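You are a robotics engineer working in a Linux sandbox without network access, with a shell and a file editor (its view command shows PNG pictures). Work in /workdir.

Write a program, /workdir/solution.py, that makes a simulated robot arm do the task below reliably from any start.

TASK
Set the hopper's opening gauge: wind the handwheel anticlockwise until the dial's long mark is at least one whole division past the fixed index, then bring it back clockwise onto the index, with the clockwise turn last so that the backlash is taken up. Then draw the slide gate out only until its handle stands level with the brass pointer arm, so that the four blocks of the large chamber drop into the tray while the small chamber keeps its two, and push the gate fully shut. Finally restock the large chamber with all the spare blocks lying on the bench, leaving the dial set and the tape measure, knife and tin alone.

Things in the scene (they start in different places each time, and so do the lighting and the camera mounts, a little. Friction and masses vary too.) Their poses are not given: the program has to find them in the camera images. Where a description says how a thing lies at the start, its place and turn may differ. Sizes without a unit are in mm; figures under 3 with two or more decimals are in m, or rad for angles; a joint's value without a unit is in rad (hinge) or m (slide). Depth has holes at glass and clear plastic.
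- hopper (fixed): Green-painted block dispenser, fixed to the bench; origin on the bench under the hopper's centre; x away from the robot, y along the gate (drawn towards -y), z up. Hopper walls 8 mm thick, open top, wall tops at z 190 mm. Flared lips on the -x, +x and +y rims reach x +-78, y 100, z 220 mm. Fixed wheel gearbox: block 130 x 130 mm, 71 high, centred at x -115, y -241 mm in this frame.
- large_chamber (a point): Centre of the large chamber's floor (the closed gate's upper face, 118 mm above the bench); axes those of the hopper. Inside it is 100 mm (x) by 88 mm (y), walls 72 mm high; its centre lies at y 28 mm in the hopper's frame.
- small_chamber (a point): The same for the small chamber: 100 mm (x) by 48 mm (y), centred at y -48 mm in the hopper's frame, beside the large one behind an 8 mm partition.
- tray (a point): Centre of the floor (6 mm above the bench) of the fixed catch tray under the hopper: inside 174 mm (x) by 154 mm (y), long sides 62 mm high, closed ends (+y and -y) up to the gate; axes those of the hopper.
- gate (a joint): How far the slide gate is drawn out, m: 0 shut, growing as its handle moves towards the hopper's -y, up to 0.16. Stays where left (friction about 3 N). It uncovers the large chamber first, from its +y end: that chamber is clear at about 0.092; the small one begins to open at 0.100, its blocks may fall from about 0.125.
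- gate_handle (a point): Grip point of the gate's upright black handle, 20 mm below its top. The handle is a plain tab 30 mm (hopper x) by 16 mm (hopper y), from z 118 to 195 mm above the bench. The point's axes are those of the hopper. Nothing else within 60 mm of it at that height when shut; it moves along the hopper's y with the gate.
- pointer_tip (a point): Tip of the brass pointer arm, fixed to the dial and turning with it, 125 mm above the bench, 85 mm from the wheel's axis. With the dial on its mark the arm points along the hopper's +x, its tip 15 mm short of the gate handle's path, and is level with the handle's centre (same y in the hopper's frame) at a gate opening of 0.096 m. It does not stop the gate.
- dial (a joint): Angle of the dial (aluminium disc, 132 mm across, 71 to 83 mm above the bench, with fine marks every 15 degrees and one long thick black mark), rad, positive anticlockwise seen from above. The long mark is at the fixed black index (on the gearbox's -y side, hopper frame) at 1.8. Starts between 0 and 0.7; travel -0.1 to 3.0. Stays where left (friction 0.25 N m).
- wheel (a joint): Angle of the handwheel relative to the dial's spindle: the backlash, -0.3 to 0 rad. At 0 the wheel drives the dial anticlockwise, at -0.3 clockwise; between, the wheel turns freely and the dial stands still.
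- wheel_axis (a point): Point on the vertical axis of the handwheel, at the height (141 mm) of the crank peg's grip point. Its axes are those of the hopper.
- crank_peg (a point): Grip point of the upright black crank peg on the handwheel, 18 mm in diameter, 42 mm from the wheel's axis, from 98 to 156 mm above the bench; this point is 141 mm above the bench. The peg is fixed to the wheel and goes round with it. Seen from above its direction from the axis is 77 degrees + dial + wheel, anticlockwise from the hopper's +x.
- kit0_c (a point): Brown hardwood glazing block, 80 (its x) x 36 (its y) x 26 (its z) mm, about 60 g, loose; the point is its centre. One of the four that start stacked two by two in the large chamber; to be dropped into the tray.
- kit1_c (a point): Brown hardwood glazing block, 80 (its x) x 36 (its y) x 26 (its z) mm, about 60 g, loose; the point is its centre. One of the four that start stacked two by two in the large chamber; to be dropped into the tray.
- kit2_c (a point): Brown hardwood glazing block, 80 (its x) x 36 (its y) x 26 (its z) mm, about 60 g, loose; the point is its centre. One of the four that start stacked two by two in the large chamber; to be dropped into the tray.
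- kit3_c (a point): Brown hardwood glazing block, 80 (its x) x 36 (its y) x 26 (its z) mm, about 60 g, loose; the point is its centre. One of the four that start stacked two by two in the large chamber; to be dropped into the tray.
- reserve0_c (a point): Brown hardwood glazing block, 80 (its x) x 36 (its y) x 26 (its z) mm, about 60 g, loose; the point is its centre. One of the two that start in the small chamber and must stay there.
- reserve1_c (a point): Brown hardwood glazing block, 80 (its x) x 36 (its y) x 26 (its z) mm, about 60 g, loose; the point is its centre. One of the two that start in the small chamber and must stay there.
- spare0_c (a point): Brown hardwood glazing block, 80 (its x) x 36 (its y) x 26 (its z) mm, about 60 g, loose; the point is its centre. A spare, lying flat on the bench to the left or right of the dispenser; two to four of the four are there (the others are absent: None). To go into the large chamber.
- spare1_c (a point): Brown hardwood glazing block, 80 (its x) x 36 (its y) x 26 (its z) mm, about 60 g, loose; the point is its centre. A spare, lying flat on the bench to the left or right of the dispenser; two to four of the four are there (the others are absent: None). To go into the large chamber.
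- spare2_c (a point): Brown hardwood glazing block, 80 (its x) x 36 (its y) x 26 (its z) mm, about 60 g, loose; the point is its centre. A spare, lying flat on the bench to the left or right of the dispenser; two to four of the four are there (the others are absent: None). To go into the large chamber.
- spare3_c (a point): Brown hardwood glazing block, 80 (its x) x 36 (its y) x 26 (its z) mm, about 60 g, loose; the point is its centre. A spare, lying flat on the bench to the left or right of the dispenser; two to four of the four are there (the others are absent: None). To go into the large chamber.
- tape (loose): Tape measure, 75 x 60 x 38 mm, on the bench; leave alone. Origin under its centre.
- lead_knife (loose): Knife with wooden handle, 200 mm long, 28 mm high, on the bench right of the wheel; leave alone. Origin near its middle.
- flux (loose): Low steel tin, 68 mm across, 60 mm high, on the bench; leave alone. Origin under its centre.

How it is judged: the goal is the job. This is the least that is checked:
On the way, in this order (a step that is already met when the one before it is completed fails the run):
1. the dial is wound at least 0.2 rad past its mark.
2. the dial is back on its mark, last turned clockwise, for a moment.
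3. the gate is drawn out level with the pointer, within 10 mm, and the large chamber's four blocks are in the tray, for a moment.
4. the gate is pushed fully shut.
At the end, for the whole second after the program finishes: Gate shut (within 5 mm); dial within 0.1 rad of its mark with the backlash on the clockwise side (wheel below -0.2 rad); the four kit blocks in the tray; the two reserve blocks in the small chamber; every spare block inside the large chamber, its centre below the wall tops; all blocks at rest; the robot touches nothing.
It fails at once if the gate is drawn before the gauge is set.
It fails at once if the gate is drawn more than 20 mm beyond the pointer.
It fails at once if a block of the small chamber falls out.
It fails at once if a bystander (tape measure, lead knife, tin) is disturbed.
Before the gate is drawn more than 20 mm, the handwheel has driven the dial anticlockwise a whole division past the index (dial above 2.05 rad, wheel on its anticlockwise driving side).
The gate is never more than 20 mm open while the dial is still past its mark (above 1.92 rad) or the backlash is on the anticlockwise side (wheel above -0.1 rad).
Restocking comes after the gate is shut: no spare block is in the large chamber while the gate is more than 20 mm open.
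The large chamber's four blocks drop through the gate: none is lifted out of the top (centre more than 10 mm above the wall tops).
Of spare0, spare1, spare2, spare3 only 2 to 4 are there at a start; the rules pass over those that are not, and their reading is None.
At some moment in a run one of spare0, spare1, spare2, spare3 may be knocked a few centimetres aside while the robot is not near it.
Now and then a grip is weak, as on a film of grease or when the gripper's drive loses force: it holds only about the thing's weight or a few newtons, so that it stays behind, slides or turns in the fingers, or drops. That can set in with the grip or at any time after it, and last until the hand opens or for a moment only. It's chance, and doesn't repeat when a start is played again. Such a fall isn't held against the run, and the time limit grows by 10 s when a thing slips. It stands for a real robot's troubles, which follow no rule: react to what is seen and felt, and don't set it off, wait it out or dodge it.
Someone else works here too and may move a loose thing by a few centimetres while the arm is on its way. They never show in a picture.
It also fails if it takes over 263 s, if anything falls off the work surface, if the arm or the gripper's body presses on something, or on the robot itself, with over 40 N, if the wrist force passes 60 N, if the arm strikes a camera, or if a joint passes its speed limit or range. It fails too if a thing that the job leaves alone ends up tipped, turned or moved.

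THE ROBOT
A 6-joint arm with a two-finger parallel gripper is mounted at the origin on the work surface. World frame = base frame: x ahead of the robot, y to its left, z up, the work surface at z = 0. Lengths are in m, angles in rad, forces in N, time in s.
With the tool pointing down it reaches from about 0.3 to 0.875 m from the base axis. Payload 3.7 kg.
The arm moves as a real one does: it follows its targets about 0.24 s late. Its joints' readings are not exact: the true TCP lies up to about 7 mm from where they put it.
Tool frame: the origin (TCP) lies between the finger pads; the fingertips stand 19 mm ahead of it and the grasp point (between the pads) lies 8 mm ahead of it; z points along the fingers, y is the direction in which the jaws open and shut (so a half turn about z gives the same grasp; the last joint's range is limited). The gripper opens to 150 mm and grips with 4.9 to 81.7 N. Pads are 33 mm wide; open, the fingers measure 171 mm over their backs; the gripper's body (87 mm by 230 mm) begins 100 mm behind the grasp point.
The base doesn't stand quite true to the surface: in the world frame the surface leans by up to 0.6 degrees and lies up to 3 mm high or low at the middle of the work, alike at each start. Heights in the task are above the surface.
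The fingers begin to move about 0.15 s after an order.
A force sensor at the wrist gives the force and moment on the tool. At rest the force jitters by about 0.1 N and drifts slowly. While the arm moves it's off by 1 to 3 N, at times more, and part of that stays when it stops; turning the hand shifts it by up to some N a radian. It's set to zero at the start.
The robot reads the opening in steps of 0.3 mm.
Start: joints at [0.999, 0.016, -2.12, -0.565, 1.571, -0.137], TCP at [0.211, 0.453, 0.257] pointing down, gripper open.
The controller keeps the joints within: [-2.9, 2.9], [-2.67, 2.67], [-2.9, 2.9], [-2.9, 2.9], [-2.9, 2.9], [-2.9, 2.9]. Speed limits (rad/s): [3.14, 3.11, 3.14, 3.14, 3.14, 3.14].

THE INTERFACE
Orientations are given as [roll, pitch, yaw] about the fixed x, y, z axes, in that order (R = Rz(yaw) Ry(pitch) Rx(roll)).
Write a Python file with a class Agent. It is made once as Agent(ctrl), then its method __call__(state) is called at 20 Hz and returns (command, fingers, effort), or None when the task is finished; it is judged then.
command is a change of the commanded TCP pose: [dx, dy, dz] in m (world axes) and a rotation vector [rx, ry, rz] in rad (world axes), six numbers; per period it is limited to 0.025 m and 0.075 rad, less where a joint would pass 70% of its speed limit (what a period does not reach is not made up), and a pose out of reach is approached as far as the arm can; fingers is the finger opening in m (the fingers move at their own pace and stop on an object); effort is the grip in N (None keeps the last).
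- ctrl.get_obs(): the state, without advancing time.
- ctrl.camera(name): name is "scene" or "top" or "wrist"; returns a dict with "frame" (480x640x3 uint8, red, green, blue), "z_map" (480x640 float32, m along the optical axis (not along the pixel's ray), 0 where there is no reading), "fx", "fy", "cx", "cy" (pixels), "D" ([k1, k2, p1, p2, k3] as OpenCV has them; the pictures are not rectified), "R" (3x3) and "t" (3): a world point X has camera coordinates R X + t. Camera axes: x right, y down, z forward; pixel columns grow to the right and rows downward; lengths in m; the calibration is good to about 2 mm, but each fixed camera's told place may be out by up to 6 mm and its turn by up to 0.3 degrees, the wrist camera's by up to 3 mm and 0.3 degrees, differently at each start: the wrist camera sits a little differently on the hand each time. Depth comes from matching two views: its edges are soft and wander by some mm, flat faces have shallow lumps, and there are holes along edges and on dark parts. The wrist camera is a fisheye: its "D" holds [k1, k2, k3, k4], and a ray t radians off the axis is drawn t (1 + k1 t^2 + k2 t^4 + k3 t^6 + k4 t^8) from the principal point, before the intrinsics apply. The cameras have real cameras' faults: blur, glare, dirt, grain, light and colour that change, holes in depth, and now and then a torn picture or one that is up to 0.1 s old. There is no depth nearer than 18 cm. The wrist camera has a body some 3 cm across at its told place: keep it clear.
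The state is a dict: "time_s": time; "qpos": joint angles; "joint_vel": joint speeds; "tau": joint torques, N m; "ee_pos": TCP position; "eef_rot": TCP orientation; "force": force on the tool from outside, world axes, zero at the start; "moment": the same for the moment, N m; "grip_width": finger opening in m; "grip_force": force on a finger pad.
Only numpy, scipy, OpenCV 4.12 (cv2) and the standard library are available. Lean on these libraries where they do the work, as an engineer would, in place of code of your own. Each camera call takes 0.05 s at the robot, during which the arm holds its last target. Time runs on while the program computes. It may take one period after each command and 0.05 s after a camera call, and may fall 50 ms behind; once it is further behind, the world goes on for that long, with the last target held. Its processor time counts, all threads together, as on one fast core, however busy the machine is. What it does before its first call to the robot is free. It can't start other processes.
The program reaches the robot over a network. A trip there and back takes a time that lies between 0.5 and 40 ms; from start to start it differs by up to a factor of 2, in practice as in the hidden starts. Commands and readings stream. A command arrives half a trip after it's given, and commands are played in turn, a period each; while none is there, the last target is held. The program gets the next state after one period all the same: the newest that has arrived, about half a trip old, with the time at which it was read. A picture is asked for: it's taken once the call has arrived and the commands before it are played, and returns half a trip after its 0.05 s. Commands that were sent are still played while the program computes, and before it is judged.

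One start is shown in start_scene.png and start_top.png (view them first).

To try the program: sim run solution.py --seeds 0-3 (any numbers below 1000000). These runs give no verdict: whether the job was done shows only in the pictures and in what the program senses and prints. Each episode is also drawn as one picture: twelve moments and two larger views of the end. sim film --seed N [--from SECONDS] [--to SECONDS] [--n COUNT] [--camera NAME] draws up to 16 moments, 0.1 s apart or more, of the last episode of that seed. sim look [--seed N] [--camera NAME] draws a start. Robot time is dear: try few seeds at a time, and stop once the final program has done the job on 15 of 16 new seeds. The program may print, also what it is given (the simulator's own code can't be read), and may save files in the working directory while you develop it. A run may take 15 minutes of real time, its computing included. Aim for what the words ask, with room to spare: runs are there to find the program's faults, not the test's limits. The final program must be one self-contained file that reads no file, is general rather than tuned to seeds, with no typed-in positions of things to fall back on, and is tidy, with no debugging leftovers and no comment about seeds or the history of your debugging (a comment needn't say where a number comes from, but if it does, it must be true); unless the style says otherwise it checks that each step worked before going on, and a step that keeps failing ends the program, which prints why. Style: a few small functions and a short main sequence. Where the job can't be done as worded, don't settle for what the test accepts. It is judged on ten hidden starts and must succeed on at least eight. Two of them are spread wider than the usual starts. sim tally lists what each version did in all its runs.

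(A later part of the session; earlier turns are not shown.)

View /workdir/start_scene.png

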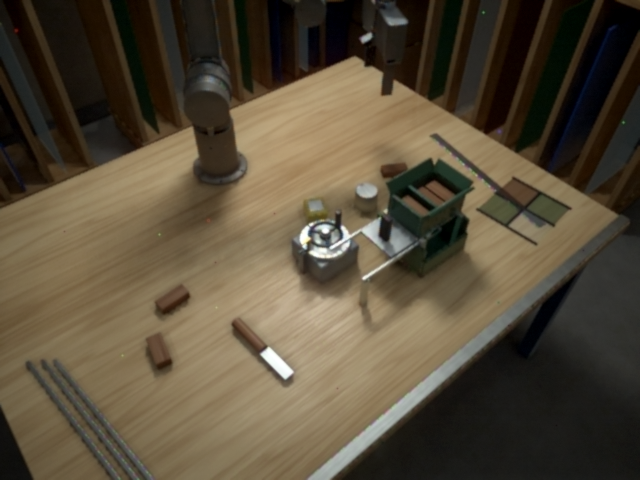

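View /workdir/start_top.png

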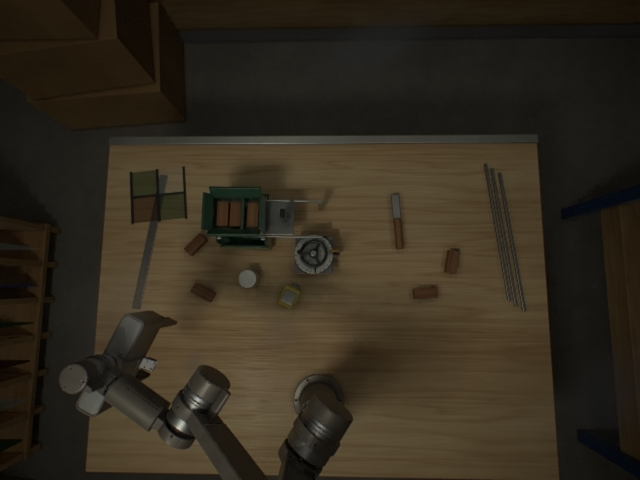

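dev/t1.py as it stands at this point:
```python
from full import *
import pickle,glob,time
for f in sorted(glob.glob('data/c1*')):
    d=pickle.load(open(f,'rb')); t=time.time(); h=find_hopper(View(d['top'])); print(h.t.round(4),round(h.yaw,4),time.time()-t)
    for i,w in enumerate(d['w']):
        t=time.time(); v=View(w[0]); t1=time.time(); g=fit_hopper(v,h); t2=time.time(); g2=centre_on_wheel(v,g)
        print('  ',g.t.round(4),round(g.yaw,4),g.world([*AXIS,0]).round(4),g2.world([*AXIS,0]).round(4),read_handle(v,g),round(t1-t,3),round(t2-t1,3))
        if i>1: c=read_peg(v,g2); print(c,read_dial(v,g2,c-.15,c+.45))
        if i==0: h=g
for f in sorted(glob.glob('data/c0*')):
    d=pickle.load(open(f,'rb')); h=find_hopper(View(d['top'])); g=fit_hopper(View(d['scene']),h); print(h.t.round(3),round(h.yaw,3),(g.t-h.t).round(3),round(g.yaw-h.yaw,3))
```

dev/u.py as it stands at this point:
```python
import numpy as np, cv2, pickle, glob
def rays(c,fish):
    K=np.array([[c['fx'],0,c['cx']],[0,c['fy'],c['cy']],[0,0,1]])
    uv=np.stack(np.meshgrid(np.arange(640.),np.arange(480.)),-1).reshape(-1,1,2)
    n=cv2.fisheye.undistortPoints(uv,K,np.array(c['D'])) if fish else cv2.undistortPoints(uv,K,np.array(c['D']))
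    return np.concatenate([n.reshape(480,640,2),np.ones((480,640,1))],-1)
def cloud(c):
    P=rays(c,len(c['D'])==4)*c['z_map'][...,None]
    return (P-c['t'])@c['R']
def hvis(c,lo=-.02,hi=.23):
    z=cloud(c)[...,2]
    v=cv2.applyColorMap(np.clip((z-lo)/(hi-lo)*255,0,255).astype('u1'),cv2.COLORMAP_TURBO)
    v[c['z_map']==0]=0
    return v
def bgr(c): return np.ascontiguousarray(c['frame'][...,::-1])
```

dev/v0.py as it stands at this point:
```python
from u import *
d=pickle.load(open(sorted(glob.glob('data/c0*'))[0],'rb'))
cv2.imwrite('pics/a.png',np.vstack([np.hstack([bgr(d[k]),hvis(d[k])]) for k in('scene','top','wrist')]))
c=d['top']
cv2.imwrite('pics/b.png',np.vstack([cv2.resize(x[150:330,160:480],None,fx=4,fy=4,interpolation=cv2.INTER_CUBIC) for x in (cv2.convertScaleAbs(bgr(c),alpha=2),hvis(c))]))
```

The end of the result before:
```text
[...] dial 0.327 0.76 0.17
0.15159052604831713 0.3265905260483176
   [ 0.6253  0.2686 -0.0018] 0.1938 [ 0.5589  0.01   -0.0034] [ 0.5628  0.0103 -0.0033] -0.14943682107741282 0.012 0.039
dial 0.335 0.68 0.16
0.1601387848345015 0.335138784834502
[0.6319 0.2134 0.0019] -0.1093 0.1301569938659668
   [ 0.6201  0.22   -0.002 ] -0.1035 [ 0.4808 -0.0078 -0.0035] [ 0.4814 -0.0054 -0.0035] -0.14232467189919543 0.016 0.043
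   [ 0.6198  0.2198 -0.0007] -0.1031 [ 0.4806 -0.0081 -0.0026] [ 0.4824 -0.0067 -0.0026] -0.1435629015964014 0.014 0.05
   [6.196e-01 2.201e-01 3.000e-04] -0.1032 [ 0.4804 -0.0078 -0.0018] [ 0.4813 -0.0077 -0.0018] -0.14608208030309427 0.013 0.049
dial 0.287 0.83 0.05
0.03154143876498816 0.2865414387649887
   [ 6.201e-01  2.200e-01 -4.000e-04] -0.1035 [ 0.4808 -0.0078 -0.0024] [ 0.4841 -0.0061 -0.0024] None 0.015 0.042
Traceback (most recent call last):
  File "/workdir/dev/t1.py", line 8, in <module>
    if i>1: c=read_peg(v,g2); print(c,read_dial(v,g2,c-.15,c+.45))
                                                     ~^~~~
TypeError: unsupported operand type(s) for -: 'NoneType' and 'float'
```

```bash
cd /workdir; sed -i 's/if i>1: c=/if i==2: c=/' dev/t1.py; python3 dev/t1.py | tail -19; time sim run dev/dbg.py --seeds 7-8
```

```text
   [ 0.6494  0.1123 -0.0041] -0.0833 [ 0.5147 -0.1183 -0.0052] [ 0.5173 -0.1145 -0.0052] None 0.009 0.026
[0.632 0.213 0.002] -0.109 [-0.012  0.007 -0.001] -0.028
[ 0.626  0.269 -0.002] 0.186 [ 0.008 -0.009  0.003] -0.004
[0.661 0.108 0.007] -0.085 [-0.006  0.004 -0.002] -0.016
[ 0.514  0.065 -0.003] 0.068 [0.001 0.002 0.006] -0.004
[0.618 0.203 0.002] -0.031 [-0.001 -0.004 -0.002] -0.006
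[0.537 0.044 0.002] -0.096 [-0.002  0.     0.004] 0.015
[ 0.643  0.197 -0.001] 0.011 [0.004 0.    0.007] -0.009
[0.57  0.198 0.001] -0.028 [0.001 0.003 0.004] -0.017
[0.578 0.258 0.001] 0.139 [ 0.006  0.002 -0.007] -0.003
[0.569 0.205 0.002] 0.135 [-0.01   0.001  0.004] -0.014
[ 0.614  0.046 -0.001] -0.067 [0.006 0.004 0.003] -0.007
[0.514 0.01  0.004] -0.091 [ 0.003 -0.006 -0.004] -0.016
[0.604 0.23  0.003] -0.063 [ 0.002 -0.004 -0.008] 0.003
[0.695 0.143 0.002] -0.035 [-0.008 -0.    -0.007] -0.006
[0.562 0.011 0.004] 0.175 [-0.001 -0.    -0.003] -0.019
[0.619 0.099 0.001] -0.092 [ 0.001  0.    -0.003] -0.01
[ 0.601  0.151 -0.004] -0.005 [0.008 0.009 0.004] -0.015
[0.664 0.147 0.003] 0.004 [ 0.009 -0.003 -0.005] -0.011
seed 7: ran (31.79 s, 0.06 s of it while the program computed)
  peaks (forces smoothed over 0.04 s; joint_speed as a share of its limit): {'wrist_N': 31.29, 'joint_speed': 0.4}; upsets: ['spare2 knocked at 29.2 s']
  printed:
       5.8 wheel centre [-0.0058 -0.0105] [-0.0007 -0.0026] 0.0005
       5.8 dial 0.335 0.69 0.12
       5.8 dial 0.335 rad, wheel -0.115 rad
      12.7 dial 2.316 0.81 0.18
      14.7 dial 2.055 0.79 0.22
      16.1 dial 1.826 0.81 0.2
      17.3 dial 1.803 0.82 0.2
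      21.4 wheel centre [-0.0132  0.0067] [-0.0038  0.0041] -0.0551
      21.4 dial 1.935 0.87 0.19
      21.4 dial 1.935 rad, wheel -0.425 rad
      27.4 dial 2.186 0.8 0.08
      28.7 dial 2.266 0.8 0.04
      30.0 contact 30.025 [ 27.4  -1.4 -26.1] [ 0.3975 -0.0224  0.1533  0.     -0.0016 -0.0817]
      30.5 stopped: the handwheel is jammed
      30.5 data/r_222080_620.pkl
seed 8: ran (58.73 s, 0.06 s of it while the program computed)
  peaks (forces smoothed over 0.04 s; joint_speed as a share of its limit): {'wrist_N': 22.12, 'joint_speed': 0.4}; upsets: ['spare2 knocked at 15.1 s']
  printed:
       5.8 wheel centre [-0.0079  0.0001] [-0.0011  0.0005] -0.0008
       5.8 dial 0.078 0.81 0.14
       5.8 dial 0.078 rad, wheel -0.235 rad
      13.5 dial 2.246 0.91 0.05
      15.5 dial 1.95 0.87 0.15
      16.8 dial 1.835 0.9 0.15
      17.9 dial 1.804 0.89 0.16
      22.0 wheel centre [-0.0039 -0.0119] [-0.0004 -0.0033] 0.0009
      22.0 dial 1.806 0.94 0.21
      22.0 dial 1.806 rad, wheel -0.435 rad
      28.7 contact 28.7 [-13.    7.7  13.7] [ 0.597   0.0919  0.1754  0.0022 -0.002   0.1425]
      32.1 gate 0.0308 3266 3266 [0.169 0.171 0.172]
      41.3 gate 0.0969 1120 0 [0.025 0.059 0.07 ]
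      49.3 contact 49.275 [  1.2 -12.6  -1.6] [ 0.5924  0.1237  0.1753 -0.0072 -0.0013  0.1375]
      52.6 gate -0.0015 2375 0 [0.117 0.118 0.12 ]
      57.4 done
      57.4 data/r_222107_621.pkl
seed 7 drawn, picture: /workdir/pics/film_24_7.png
seed 8 drawn, picture: /workdir/pics/film_24_8.png
2 run

real	1m4.035s
user	0m0.062s
sys	0m0.009s
```

```bash
cd /workdir; cat > dev/show.py <<'E'
import sys; from u import *
shots,log=pickle.load(open(sys.argv[1],'rb'))
t0,t1=(float(sys.argv[2]),float(sys.argv[3])) if len(sys.argv)>3 else (0.9,999)
T=[]
for n,t,d,p,e in shots:
    if t0<=t<=t1:
        im=bgr(d)[:320,120:520] if n=='wrist' else bgr(d)[100:420,120:520]; im=cv2.convertScaleAbs(im,alpha=110/im.mean()); cv2.putText(im,'%.1f'%t,(5,20),0,.6,(0,255,255),2); T.append(im)
T=T[:20]
while len(T)%4: T.append(T[0]*0)
cv2.imwrite('pics/a.png',np.vstack([np.hstack(T[i:i+4]) for i in range(0,len(T),4)]))
E
cat > dev/lg.py <<'E'
import sys; from u import *
np.set_printoptions(suppress=True,linewidth=200)
shots,L=pickle.load(open(sys.argv[1],'rb'))
for r in L[(L[:,0]>=float(sys.argv[2]))&(L[:,0]<=float(sys.argv[3]))][::int(sys.argv[4])]:
    print('%.2f'%r[0],(r[1:4]*1000).round(1),r[4:7].round(3),'err',((r[1:4]-r[7:10])*1000).round(1),'F',r[13:16].round(1),'w %.1f %.1f'%(r[16]*1000,r[17]))
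E
python3 dev/show.py data/r_222107_621.pkl; python3 dev/lg.py data/r_222107_621.pkl 7 30 5;python3 dev/lg.py data/r_222107_621.pkl 44 50.5 4
```

View /workdir/pics/a.png

```text
7.03 [501.4  53.8 203.8] [ 0.001 -0.002 -1.813] err [ 0.7  0.5 13.7] F [2.1 3.5 0.4] w 45.0 0.0
7.28 [501.1  53.7 192.5] [-0.    -0.002 -1.815] err [ 0.4  0.4 17. ] F [ 2.2  2.8 -0.8] w 45.0 0.0
7.53 [501.   53.7 178.4] [-0.001 -0.002 -1.815] err [ 0.4  0.3 17.4] F [2.2 2.9 1.3] w 45.0 0.0
7.78 [501.   53.7 164.1] [-0.001 -0.002 -1.816] err [ 0.4  0.3 14. ] F [2.1 4.2 0.2] w 45.0 0.0
8.03 [500.8  53.7 153. ] [-0.001 -0.002 -1.816] err [0.2 0.3 4. ] F [ 1.7  3.6 -0.1] w 45.0 0.0
8.28 [501.1  53.7 150.5] [ 0.    -0.002 -1.816] err [0.4 0.3 1.5] F [1.7 3.1 0. ] w 45.0 0.0
8.53 [501.1  53.7 150. ] [ 0.    -0.002 -1.816] err [0.4 0.3 1. ] F [ 1.7  3.2 -0. ] w 45.0 0.0
8.78 [501.   53.7 149.8] [-0.    -0.002 -1.816] err [0.3 0.3 0.8] F [1.6 3.  0.1] w 18.8 0.3
9.03 [501.   53.8 149.8] [-0.    -0.002 -1.816] err [0.9 0.2 0.8] F [1.9 3.3 0.4] w 17.6 15.0
9.28 [500.7  53.9 149.7] [ 0.    -0.002 -1.798] err [ 5.7 -0.5  0.7] F [-2.1  3.1  8.6] w 17.6 15.0
9.53 [496.4  54.6 149.7] [ 0.    -0.002 -1.694] err [ 8.5 -0.   0.7] F [-3.7  3.8  8.7] w 17.6 15.0
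9.78 [490.   54.8 149.7] [ 0.    -0.002 -1.538] err [9.1 1.2 0.7] F [1.7 1.8 5. ] w 17.6 15.0
10.03 [483.2  54.  149.7] [ 0.    -0.004 -1.371] err [8.9 2.6 0.7] F [ 3.2 -0.2  2.4] w 17.6 15.0
10.28 [476.5  52.  149.7] [-0.    -0.004 -1.203] err [8.5 3.9 0.7] F [4.  1.1 2.8] w 17.6 15.0
10.53 [470.2  48.9 149.7] [-0.001 -0.004 -1.034] err [7.8 5.  0.7] F [3.4 0.5 0.5] w 17.6 15.0
10.78 [464.5  44.8 149.7] [-0.001 -0.004 -0.866] err [7.  6.1 0.7] F [ 4.6  0.2 -0.4] w 17.6 15.0
11.03 [459.6  39.9 149.7] [-0.001 -0.004 -0.698] err [6.  7.1 0.7] F [ 4.8  0.7 -1.6] w 17.6 15.0
11.28 [455.6  34.4 149.7] [-0.001 -0.003 -0.53 ] err [4.8 8.  0.8] F [ 6.6  3.  -0.7] w 17.6 15.0
11.53 [452.6  28.5 149.7] [-0.    -0.003 -0.361] err [3.5 8.9 0.8] F [ 6.1  1.9 -0.9] w 17.6 15.0
11.78 [450.6  22.  149.7] [ 0.    -0.003 -0.193] err [2.1 9.4 0.8] F [2.3 2.7 2.7] w 17.6 15.0
12.03 [449.7  15.  149.7] [ 0.    -0.003 -0.025] err [0.6 9.5 0.8] F [-0.3  2.3  5. ] w 17.6 15.0
12.28 [449.8   8.2 149.7] [ 0.    -0.003  0.143] err [-1.1  9.5  0.8] F [2.  3.2 3.9] w 17.6 15.0
12.53 [450.9   1.7 149.7] [ 0.001 -0.004  0.312] err [-2.8  9.4  0.9] F [-0.7  3.   1.1] w 17.6 15.0
12.78 [453.4  -4.9 149.7] [-0.    -0.003  0.475] err [-2.7  6.4  0.9] F [-3.8  2.1  4.8] w 17.6 15.0
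13.03 [455.6  -9.  149.7] [-0.001 -0.003  0.582] err [-0.6  2.5  0.9] F [-3.7  0.6  4.8] w 17.6 15.0
13.28 [456.2 -10.  149.7] [-0.001 -0.003  0.609] err [0.1 1.5 0.9] F [-4.   1.9  5.1] w 17.6 15.0
13.59 [456.3 -10.2 149.7] [-0.001 -0.003  0.613] err [0.4 0.9 0.9] F [-3.8  1.6  5.1] w 17.6 15.0
13.84 [456.3 -10.2 149.7] [-0.001 -0.003  0.597] err [ 2.9 -3.2  0.9] F [-4.7  2.1  6.4] w 17.6 15.0
14.09 [454.5  -7.2 149.6] [-0.    -0.002  0.502] err [ 3.8 -6.1  0.8] F [-8.   3.2 11.3] w 17.6 15.0
14.34 [452.1  -1.6 149.6] [ 0.    -0.002  0.36 ] err [ 2.9 -6.8  0.7] F [-6.8  2.7 12.5] w 17.6 15.0
14.59 [450.6   4.  149.6] [-0.001 -0.002  0.207] err [ 2.1 -7.4  0.7] F [-0.6  0.5  5.6] w 17.6 15.0
14.84 [449.7  10.  149.6] [-0.001 -0.002  0.062] err [ 1.2 -4.3  0.7] F [-1.7  0.2  4.2] w 17.6 15.0
15.09 [449.6  13.5 149.7] [-0.001 -0.002 -0.018] err [ 1.1 -0.8  0.7] F [3.2 0.5 1.5] w 17.6 15.0
15.34 [449.5  14.2 149.7] [-0.001 -0.002 -0.035] err [ 1.  -0.1  0.8] F [ 7.9  0.5 -3.4] w 17.6 15.0
15.66 [449.5  14.3 149.7] [-0.001 -0.002 -0.038] err [ 1.  -0.8  0.8] F [ 7.9  0.3 -4. ] w 17.6 15.0
15.91 [449.5  15.1 149.7] [-0.001 -0.002 -0.059] err [ 0.6 -3.5  0.8] F [ 9.4 -1.  -4.7] w 17.6 15.0
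16.16 [449.5  17.4 149.8] [-0.002 -0.003 -0.126] err [ 0.4 -2.5  0.8] F [ 14.7  -2.9 -12.6] w 17.6 15.0
16.41 [449.6  18.9 149.8] [-0.002 -0.003 -0.165] err [ 0.5 -1.1  0.8] F [ 14.8  -3.5 -14.1] w 17.6 15.0
16.66 [449.7  19.2 149.8] [-0.002 -0.003 -0.173] err [ 0.5 -0.8  0.8] F [ 15.   -3.4 -14.2] w 17.6 15.0
16.97 [449.7  19.2 149.8] [-0.002 -0.003 -0.174] err [ 0.5 -1.2  0.8] F [ 15.1  -3.1 -14. ] w 17.6 15.0
17.22 [449.7  19.7 149.8] [-0.002 -0.003 -0.186] err [ 0.4 -1.6  0.8] F [ 14.8  -3.  -13.3] w 17.6 15.0
17.47 [449.8  20.3 149.8] [-0.002 -0.003 -0.201] err [ 0.5 -0.9  0.8] F [ 14.4  -3.6 -13.8] w 17.6 15.0
17.72 [449.9  20.5 149.8] [-0.002 -0.003 -0.205] err [ 0.5 -0.8  0.8] F [ 14.3  -3.2 -13.7] w 17.6 15.0
18.03 [449.9  20.5 149.8] [-0.002 -0.003 -0.206] err [ 0.5 -0.7  0.8] F [ 14.3  -3.2 -13.9] w 17.6 15.0
18.28 [449.5  21.6 149.5] [-0.    -0.002 -0.205] err [0.1 0.4 0.6] F [-0.5  2.2  0.1] w 41.7 0.0
18.53 [449.4  21.7 149.4] [-0.    -0.001 -0.205] err [ 0.   0.5 -3.9] F [-0.6  2.2 -0.2] w 45.0 0.0
18.78 [448.3  21.8 153.8] [-0.001  0.003 -0.205] err [ -1.    0.6 -41.3] F [ 0.4  1.8 -0.9] w 45.0 0.0
19.03 [449.8  21.7 188.8] [-0.001  0.002 -0.205] err [  0.4   0.5 -60.7] F [-1.5  0.9  0.8] w 45.0 0.0
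19.28 [451.3  21.5 239.9] [-0.    -0.004 -0.205] err [  1.9   0.3 -35.1] F [-0.5  2.6 -0.1] w 45.0 0.0
19.53 [450.8  21.6 270.2] [ 0.    -0.006 -0.205] err [ 0.7 -1.9 -4.8] F [0.2 2.4 0.4] w 45.0 0.0
19.78 [450.1  24.  274.3] [-0.    -0.001 -0.261] err [ -3.6 -10.4  -0.7] F [-1.4  2.   0.3] w 45.0 0.0
20.03 [453.1  33.4 275.8] [ 0.    -0.002 -0.466] err [ -5.  -14.    0.8] F [-0.5  4.   1.5] w 45.0 0.0
20.28 [456.8  45.8 275.6] [-0.    -0.    -0.741] err [ -5.5 -14.5   0.6] F [-0.5  2.8  1.5] w 45.0 0.0
20.53 [460.8  58.6 275.3] [-0.002  0.    -1.027] err [ -5.5 -13.6   0.3] F [-0.3  3.4 -1.2] w 45.0 0.0
20.78 [464.7  70.4 275.3] [-0.002 -0.    -1.287] err [-2.9 -5.7  0.3] F [ 0.6  3.7 -1. ] w 45.0 0.0
21.03 [466.5  75.7 275.3] [-0.002 -0.001 -1.405] err [-1.1 -0.3  9.9] F [ 0.4  3.3 -0.3] w 45.0 0.0
21.28 [468.9  76.4 267. ] [ 0.004 -0.002 -1.427] err [ 1.3  0.3 45.7] F [1.7 2.5 1.5] w 45.0 0.0
21.53 [468.3  76.5 229.7] [-0.001 -0.001 -1.431] err [ 0.7  0.4 25. ] F [-0.3  2.9  0.8] w 45.0 0.0
21.78 [467.5  76.5 208.5] [-0.003 -0.001 -1.431] err [-0.1  0.4  3.9] F [ 0.9  2.9 -0.1] w 45.0 0.0
22.03 [468.2  76.5 206.5] [ 0.001 -0.002 -1.431] err [0.6 0.5 0.8] F [1.2 3.2 0.1] w 45.0 0.0
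22.35 [467.   76.5 206.5] [-0.004 -0.001 -1.431] err [ -0.6   0.4 -33.3] F [ 1.1  3.  -0.9] w 45.0 0.0
22.60 [468.   76.5 234.5] [-0.003 -0.001 -1.431] err [  0.5   0.5 -39.4] F [ 1.7  5.  -0.3] w 45.0 0.0
22.85 [469.2  76.6 267.6] [ 0.003 -0.002 -1.431] err [-0.1 -0.2 -7.4] F [ 1.3  3.3 -0.1] w 45.0 0.0
23.10 [470.1  77.4 274.6] [ 0.    -0.002 -1.399] err [-16.3  -5.9  -0.4] F [0.  2.6 0.3] w 45.0 0.0
23.35 [484.1  82.8 276. ] [ 0.    -0.002 -1.22 ] err [-25.2  -9.3   1. ] F [ 0.   1.7 -0.9] w 45.0 0.0
23.60 [505.4  90.9 276. ] [-0.    -0.002 -0.953] err [-26.8 -10.    1. ] F [-1.3  3.9  0.4] w 45.0 0.0
23.85 [528.2  99.6 276.1] [-0.    -0.002 -0.667] err [-26.9 -10.1   1.1] F [-0.6  1.7 -1.6] w 45.0 0.0
24.10 [551.1 108.2 276. ] [-0.001 -0.002 -0.379] err [-26.7 -10.1   1. ] F [-1.3  1.   0.4] w 45.0 0.0
24.35 [573.5 116.8 276. ] [-0.001 -0.002 -0.097] err [-18.2  -6.9   1. ] F [-0.9  2.3 -0.3] w 45.0 0.0
24.60 [588.3 122.6 275.7] [-0.001 -0.002  0.087] err [-3.8 -1.3  1.7] F [-0.2  2.4 -0.8] w 45.0 0.0
24.85 [591.9 124.  273.9] [-0.001 -0.002  0.132] err [-0.2  0.1 29.3] F [-1.3  1.6  1. ] w 45.0 0.0
25.10 [592.3 124.2 250.2] [-0.    -0.001  0.139] err [ 0.2  0.3 20.5] F [ 0.7  1.6 -0.6] w 45.0 0.0
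25.35 [592.2 124.2 233.1] [-0.    0.    0.14] err [0.  0.3 4.6] F [-0.2  1.2 -0.1] w 45.0 0.0
25.60 [592.8 124.3 230.1] [-0.    -0.003  0.14 ] err [ 0.7  0.4 12.2] F [-0.5  1.6 -0.1] w 45.0 0.0
25.85 [592.5 124.4 220.2] [-0.    -0.002  0.14 ] err [ 0.4  0.5 16.6] F [-0.9  1.3  0.5] w 45.0 0.0
26.10 [592.4 124.4 206.4] [-0.    -0.002  0.14 ] err [ 0.3  0.4 17.1] F [-0.4  2.1  0. ] w 45.0 0.0
26.35 [592.4 124.4 192.3] [-0.    -0.002  0.14 ] err [ 0.4  0.5 15.2] F [-0.6  2.2  0. ] w 45.0 0.0
26.60 [592.3 124.4 180.2] [-0.    -0.001  0.14 ] err [0.2 0.4 5.5] F [-0.8  1.6 -1.1] w 45.0 0.0
26.85 [592.4 124.4 176.2] [-0.    -0.002  0.14 ] err [0.3 0.5 1.6] F [-0.8  1.5 -0. ] w 45.0 0.0
27.10 [592.5 124.4 175.7] [-0.    -0.002  0.14 ] err [0.4 0.5 1.1] F [-0.9  1.3  0.2] w 45.0 0.0
27.35 [592.4 124.4 175.5] [-0.    -0.002  0.14 ] err [0.3 0.4 0.8] F [-0.7  1.7  0. ] w 27.1 0.0
27.60 [592.5 123.6 175.4] [-0.003 -0.002  0.14 ] err [ 0.4 -0.1  0.8] F [-0.5 -4.   0.6] w 16.1 25.0
27.85 [592.5 123.6 175.4] [-0.002 -0.002  0.141] err [-0.7  7.3  0.8] F [-1.4 -1.9  1.7] w 16.1 25.0
28.10 [593.1 119.8 175.4] [ 0.002 -0.002  0.143] err [-1.8 15.6  0.8] F [-11.7   3.   12.7] w 15.8 25.0
28.35 [594.6 108.9 175.4] [ 0.002 -0.002  0.143] err [-1.9 16.9  0.8] F [-11.9   4.3  12.7] w 15.8 25.0
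28.60 [596.4  96.8 175.4] [ 0.002 -0.002  0.142] err [-1.9 17.   0.8] F [-12.6   4.1  13.8] w 15.8 25.0
28.85 [597.8  86.8 175.4] [ 0.002 -0.002  0.142] err [ 0.7 -5.1  0. ] F [-11.8   1.7  12.5] w 15.8 25.0
29.10 [597.3  89.8 175.4] [-0.    -0.002  0.142] err [ 0.3 -2.1  0. ] F [-7.5 -2.2  7. ] w 16.1 25.0
29.35 [597.2  91.  175.4] [ 0.    -0.002  0.142] err [ 0.1 -0.9  0. ] F [-7.5 -2.4  6.7] w 16.1 25.0
29.60 [597.1  91.1 175.4] [ 0.    -0.002  0.142] err [ 0.1 -0.8  0. ] F [-7.6 -2.6  6.8] w 16.1 25.0
29.85 [597.1  92.5 175.5] [ 0.003 -0.003  0.143] err [0.1 0.5 0.1] F [-0.8  1.3 -0. ] w 43.5 0.0
44.02 [606.   28.4 200.7] [-0.    -0.002  0.14 ] err [ 0.3  0.4 17.1] F [-0.5  2.6 -0.6] w 45.0 0.0
44.23 [605.9  28.4 189.4] [-0.    -0.002  0.14 ] err [ 0.3  0.4 13.8] F [ 0.   1.9 -0.9] w 45.0 0.0
44.42 [605.8  28.4 180. ] [-0.    -0.001  0.14 ] err [0.2 0.4 5.5] F [-0.8  1.5 -0.3] w 45.0 0.0
44.62 [605.9  28.4 176.4] [-0.    -0.002  0.14 ] err [0.3 0.4 1.8] F [-0.3  1.5  0. ] w 45.0 0.0
44.83 [606.   28.4 175.8] [-0.    -0.002  0.14 ] err [0.4 0.4 1.2] F [-0.7  1.6  0.4] w 45.0 0.0
45.02 [606.   28.4 175.5] [-0.    -0.002  0.14 ] err [0.3 0.4 0.9] F [-0.7  1.4  0.3] w 45.0 0.0
45.23 [606.   28.1 175.3] [-0.001 -0.002  0.14 ] err [0.3 0.1 0.8] F [ 1.1 -5.2 -1.3] w 18.8 1.3
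45.42 [606.   28.1 175.3] [-0.001 -0.002  0.14 ] err [ 0.4 -0.2  0.8] F [-2.1 -1.2  1.6] w 16.1 25.0
45.62 [606.   28.  175.3] [-0.001 -0.002  0.14 ] err [ 1.1 -5.5  0.8] F [-2.  -1.   1.9] w 16.1 25.0
45.83 [605.6  30.6 175.3] [-0.002 -0.002  0.139] err [  2.1 -12.3   0.7] F [-10.   -2.9  13.2] w 16.1 25.0
46.02 [604.6  38.1 175.3] [-0.002 -0.002  0.139] err [  2.5 -14.6   0.7] F [-9.7 -3.5 12.6] w 16.1 25.0
46.23 [603.3  47.4 175.3] [-0.002 -0.001  0.139] err [  2.5 -15.1   0.7] F [-8.9 -3.7 12.2] w 16.1 25.0
46.42 [601.9  57.2 175.3] [-0.002 -0.001  0.139] err [  2.5 -15.1   0.7] F [-9.6 -3.8 12.4] w 16.1 25.0
46.62 [600.5  67.  175.3] [-0.002 -0.001  0.139] err [  2.5 -15.1   0.7] F [-10.6  -3.2  12.8] w 16.1 25.0
46.83 [599.1  76.8 175.3] [-0.002 -0.001  0.139] err [  2.5 -15.1   0.7] F [-10.4  -2.8  13.1] w 16.1 25.0
47.02 [597.7  86.6 175.3] [-0.002 -0.001  0.139] err [  2.5 -15.    0.7] F [-9.7 -3.1 12.7] w 16.1 25.0
47.23 [596.3  96.4 175.3] [-0.002 -0.002  0.139] err [  2.4 -14.9   0.7] F [-2.3 -3.6  6.4] w 16.1 25.0
47.42 [594.9 106.4 175.3] [-0.001 -0.002  0.14 ] err [  2.  -11.6   0.7] F [ 3.3 -1.2  0.5] w 16.1 25.0
47.62 [593.7 114.8 175.3] [-0.001 -0.002  0.14 ] err [ 0.9 -4.2  0.7] F [ 1.1 -1.8  0.3] w 16.1 25.0
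47.83 [593.2 118.4 175.3] [-0.001 -0.002  0.14 ] err [ 0.4 -0.6  0.7] F [ 1.7 -1.6 -0.1] w 16.1 25.0
48.02 [593.1 119.1 175.3] [-0.    -0.002  0.14 ] err [ 0.4 -0.5  0.7] F [ 1.5 -1.9 -0.3] w 16.1 25.0
48.23 [593.  119.6 175.3] [-0.    -0.002  0.14 ] err [ 0.5 -1.3  0.7] F [ 1.5 -1.6 -0.6] w 16.1 25.0
48.42 [592.8 120.8 175.3] [-0.    -0.002  0.14 ] err [ 0.6 -1.7  0.7] F [ 1.9 -1.5 -0.9] w 16.1 25.0
48.62 [592.6 122.3 175.3] [-0.    -0.002  0.14 ] err [ 0.6 -1.8  0.7] F [ 2.  -1.6 -1.3] w 16.1 25.0
48.83 [592.5 123.6 175.3] [-0.001 -0.002  0.14 ] err [ 0.6 -2.   0.7] F [ 2.4 -4.5 -1.6] w 16.1 25.0
49.02 [592.5 123.6 175.3] [-0.004 -0.002  0.139] err [ 0.8 -3.4  0.7] F [ 2.6 -9.2 -1.6] w 16.1 25.0
49.23 [592.4 123.7 175.3] [-0.007 -0.001  0.138] err [ 0.9 -4.2  0.7] F [  2.8 -13.1  -1.5] w 16.1 25.1
49.42 [592.5 123.7 175.3] [-0.008 -0.001  0.137] err [0. 0. 0.] F [  2.6 -12.7  -1.9] w 16.1 25.2
49.62 [592.4 123.7 175.3] [-0.008 -0.001  0.137] err [ 0. -0.  0.] F [ 2.6 -8.  -2.3] w 16.1 25.2
49.83 [592.4 123.6 175.3] [-0.009 -0.001  0.137] err [ 0. -0.  0.] F [ 2.5 -6.7 -2.3] w 16.1 25.2
50.02 [592.4 123.7 175.3] [-0.009 -0.001  0.137] err [-0. -0.  0.] F [ 2.5 -6.4 -2.4] w 16.1 25.2
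50.23 [592.4 124.4 175.3] [-0.006 -0.001  0.136] err [-0.1  0.7  0. ] F [-0.1  0.9  1. ] w 19.1 0.0
50.42 [592.2 124.9 175.3] [-0.006 -0.001  0.137] err [-0.2  1.2  0. ] F [-0.4  1.3  0.3] w 43.5 0.0
```

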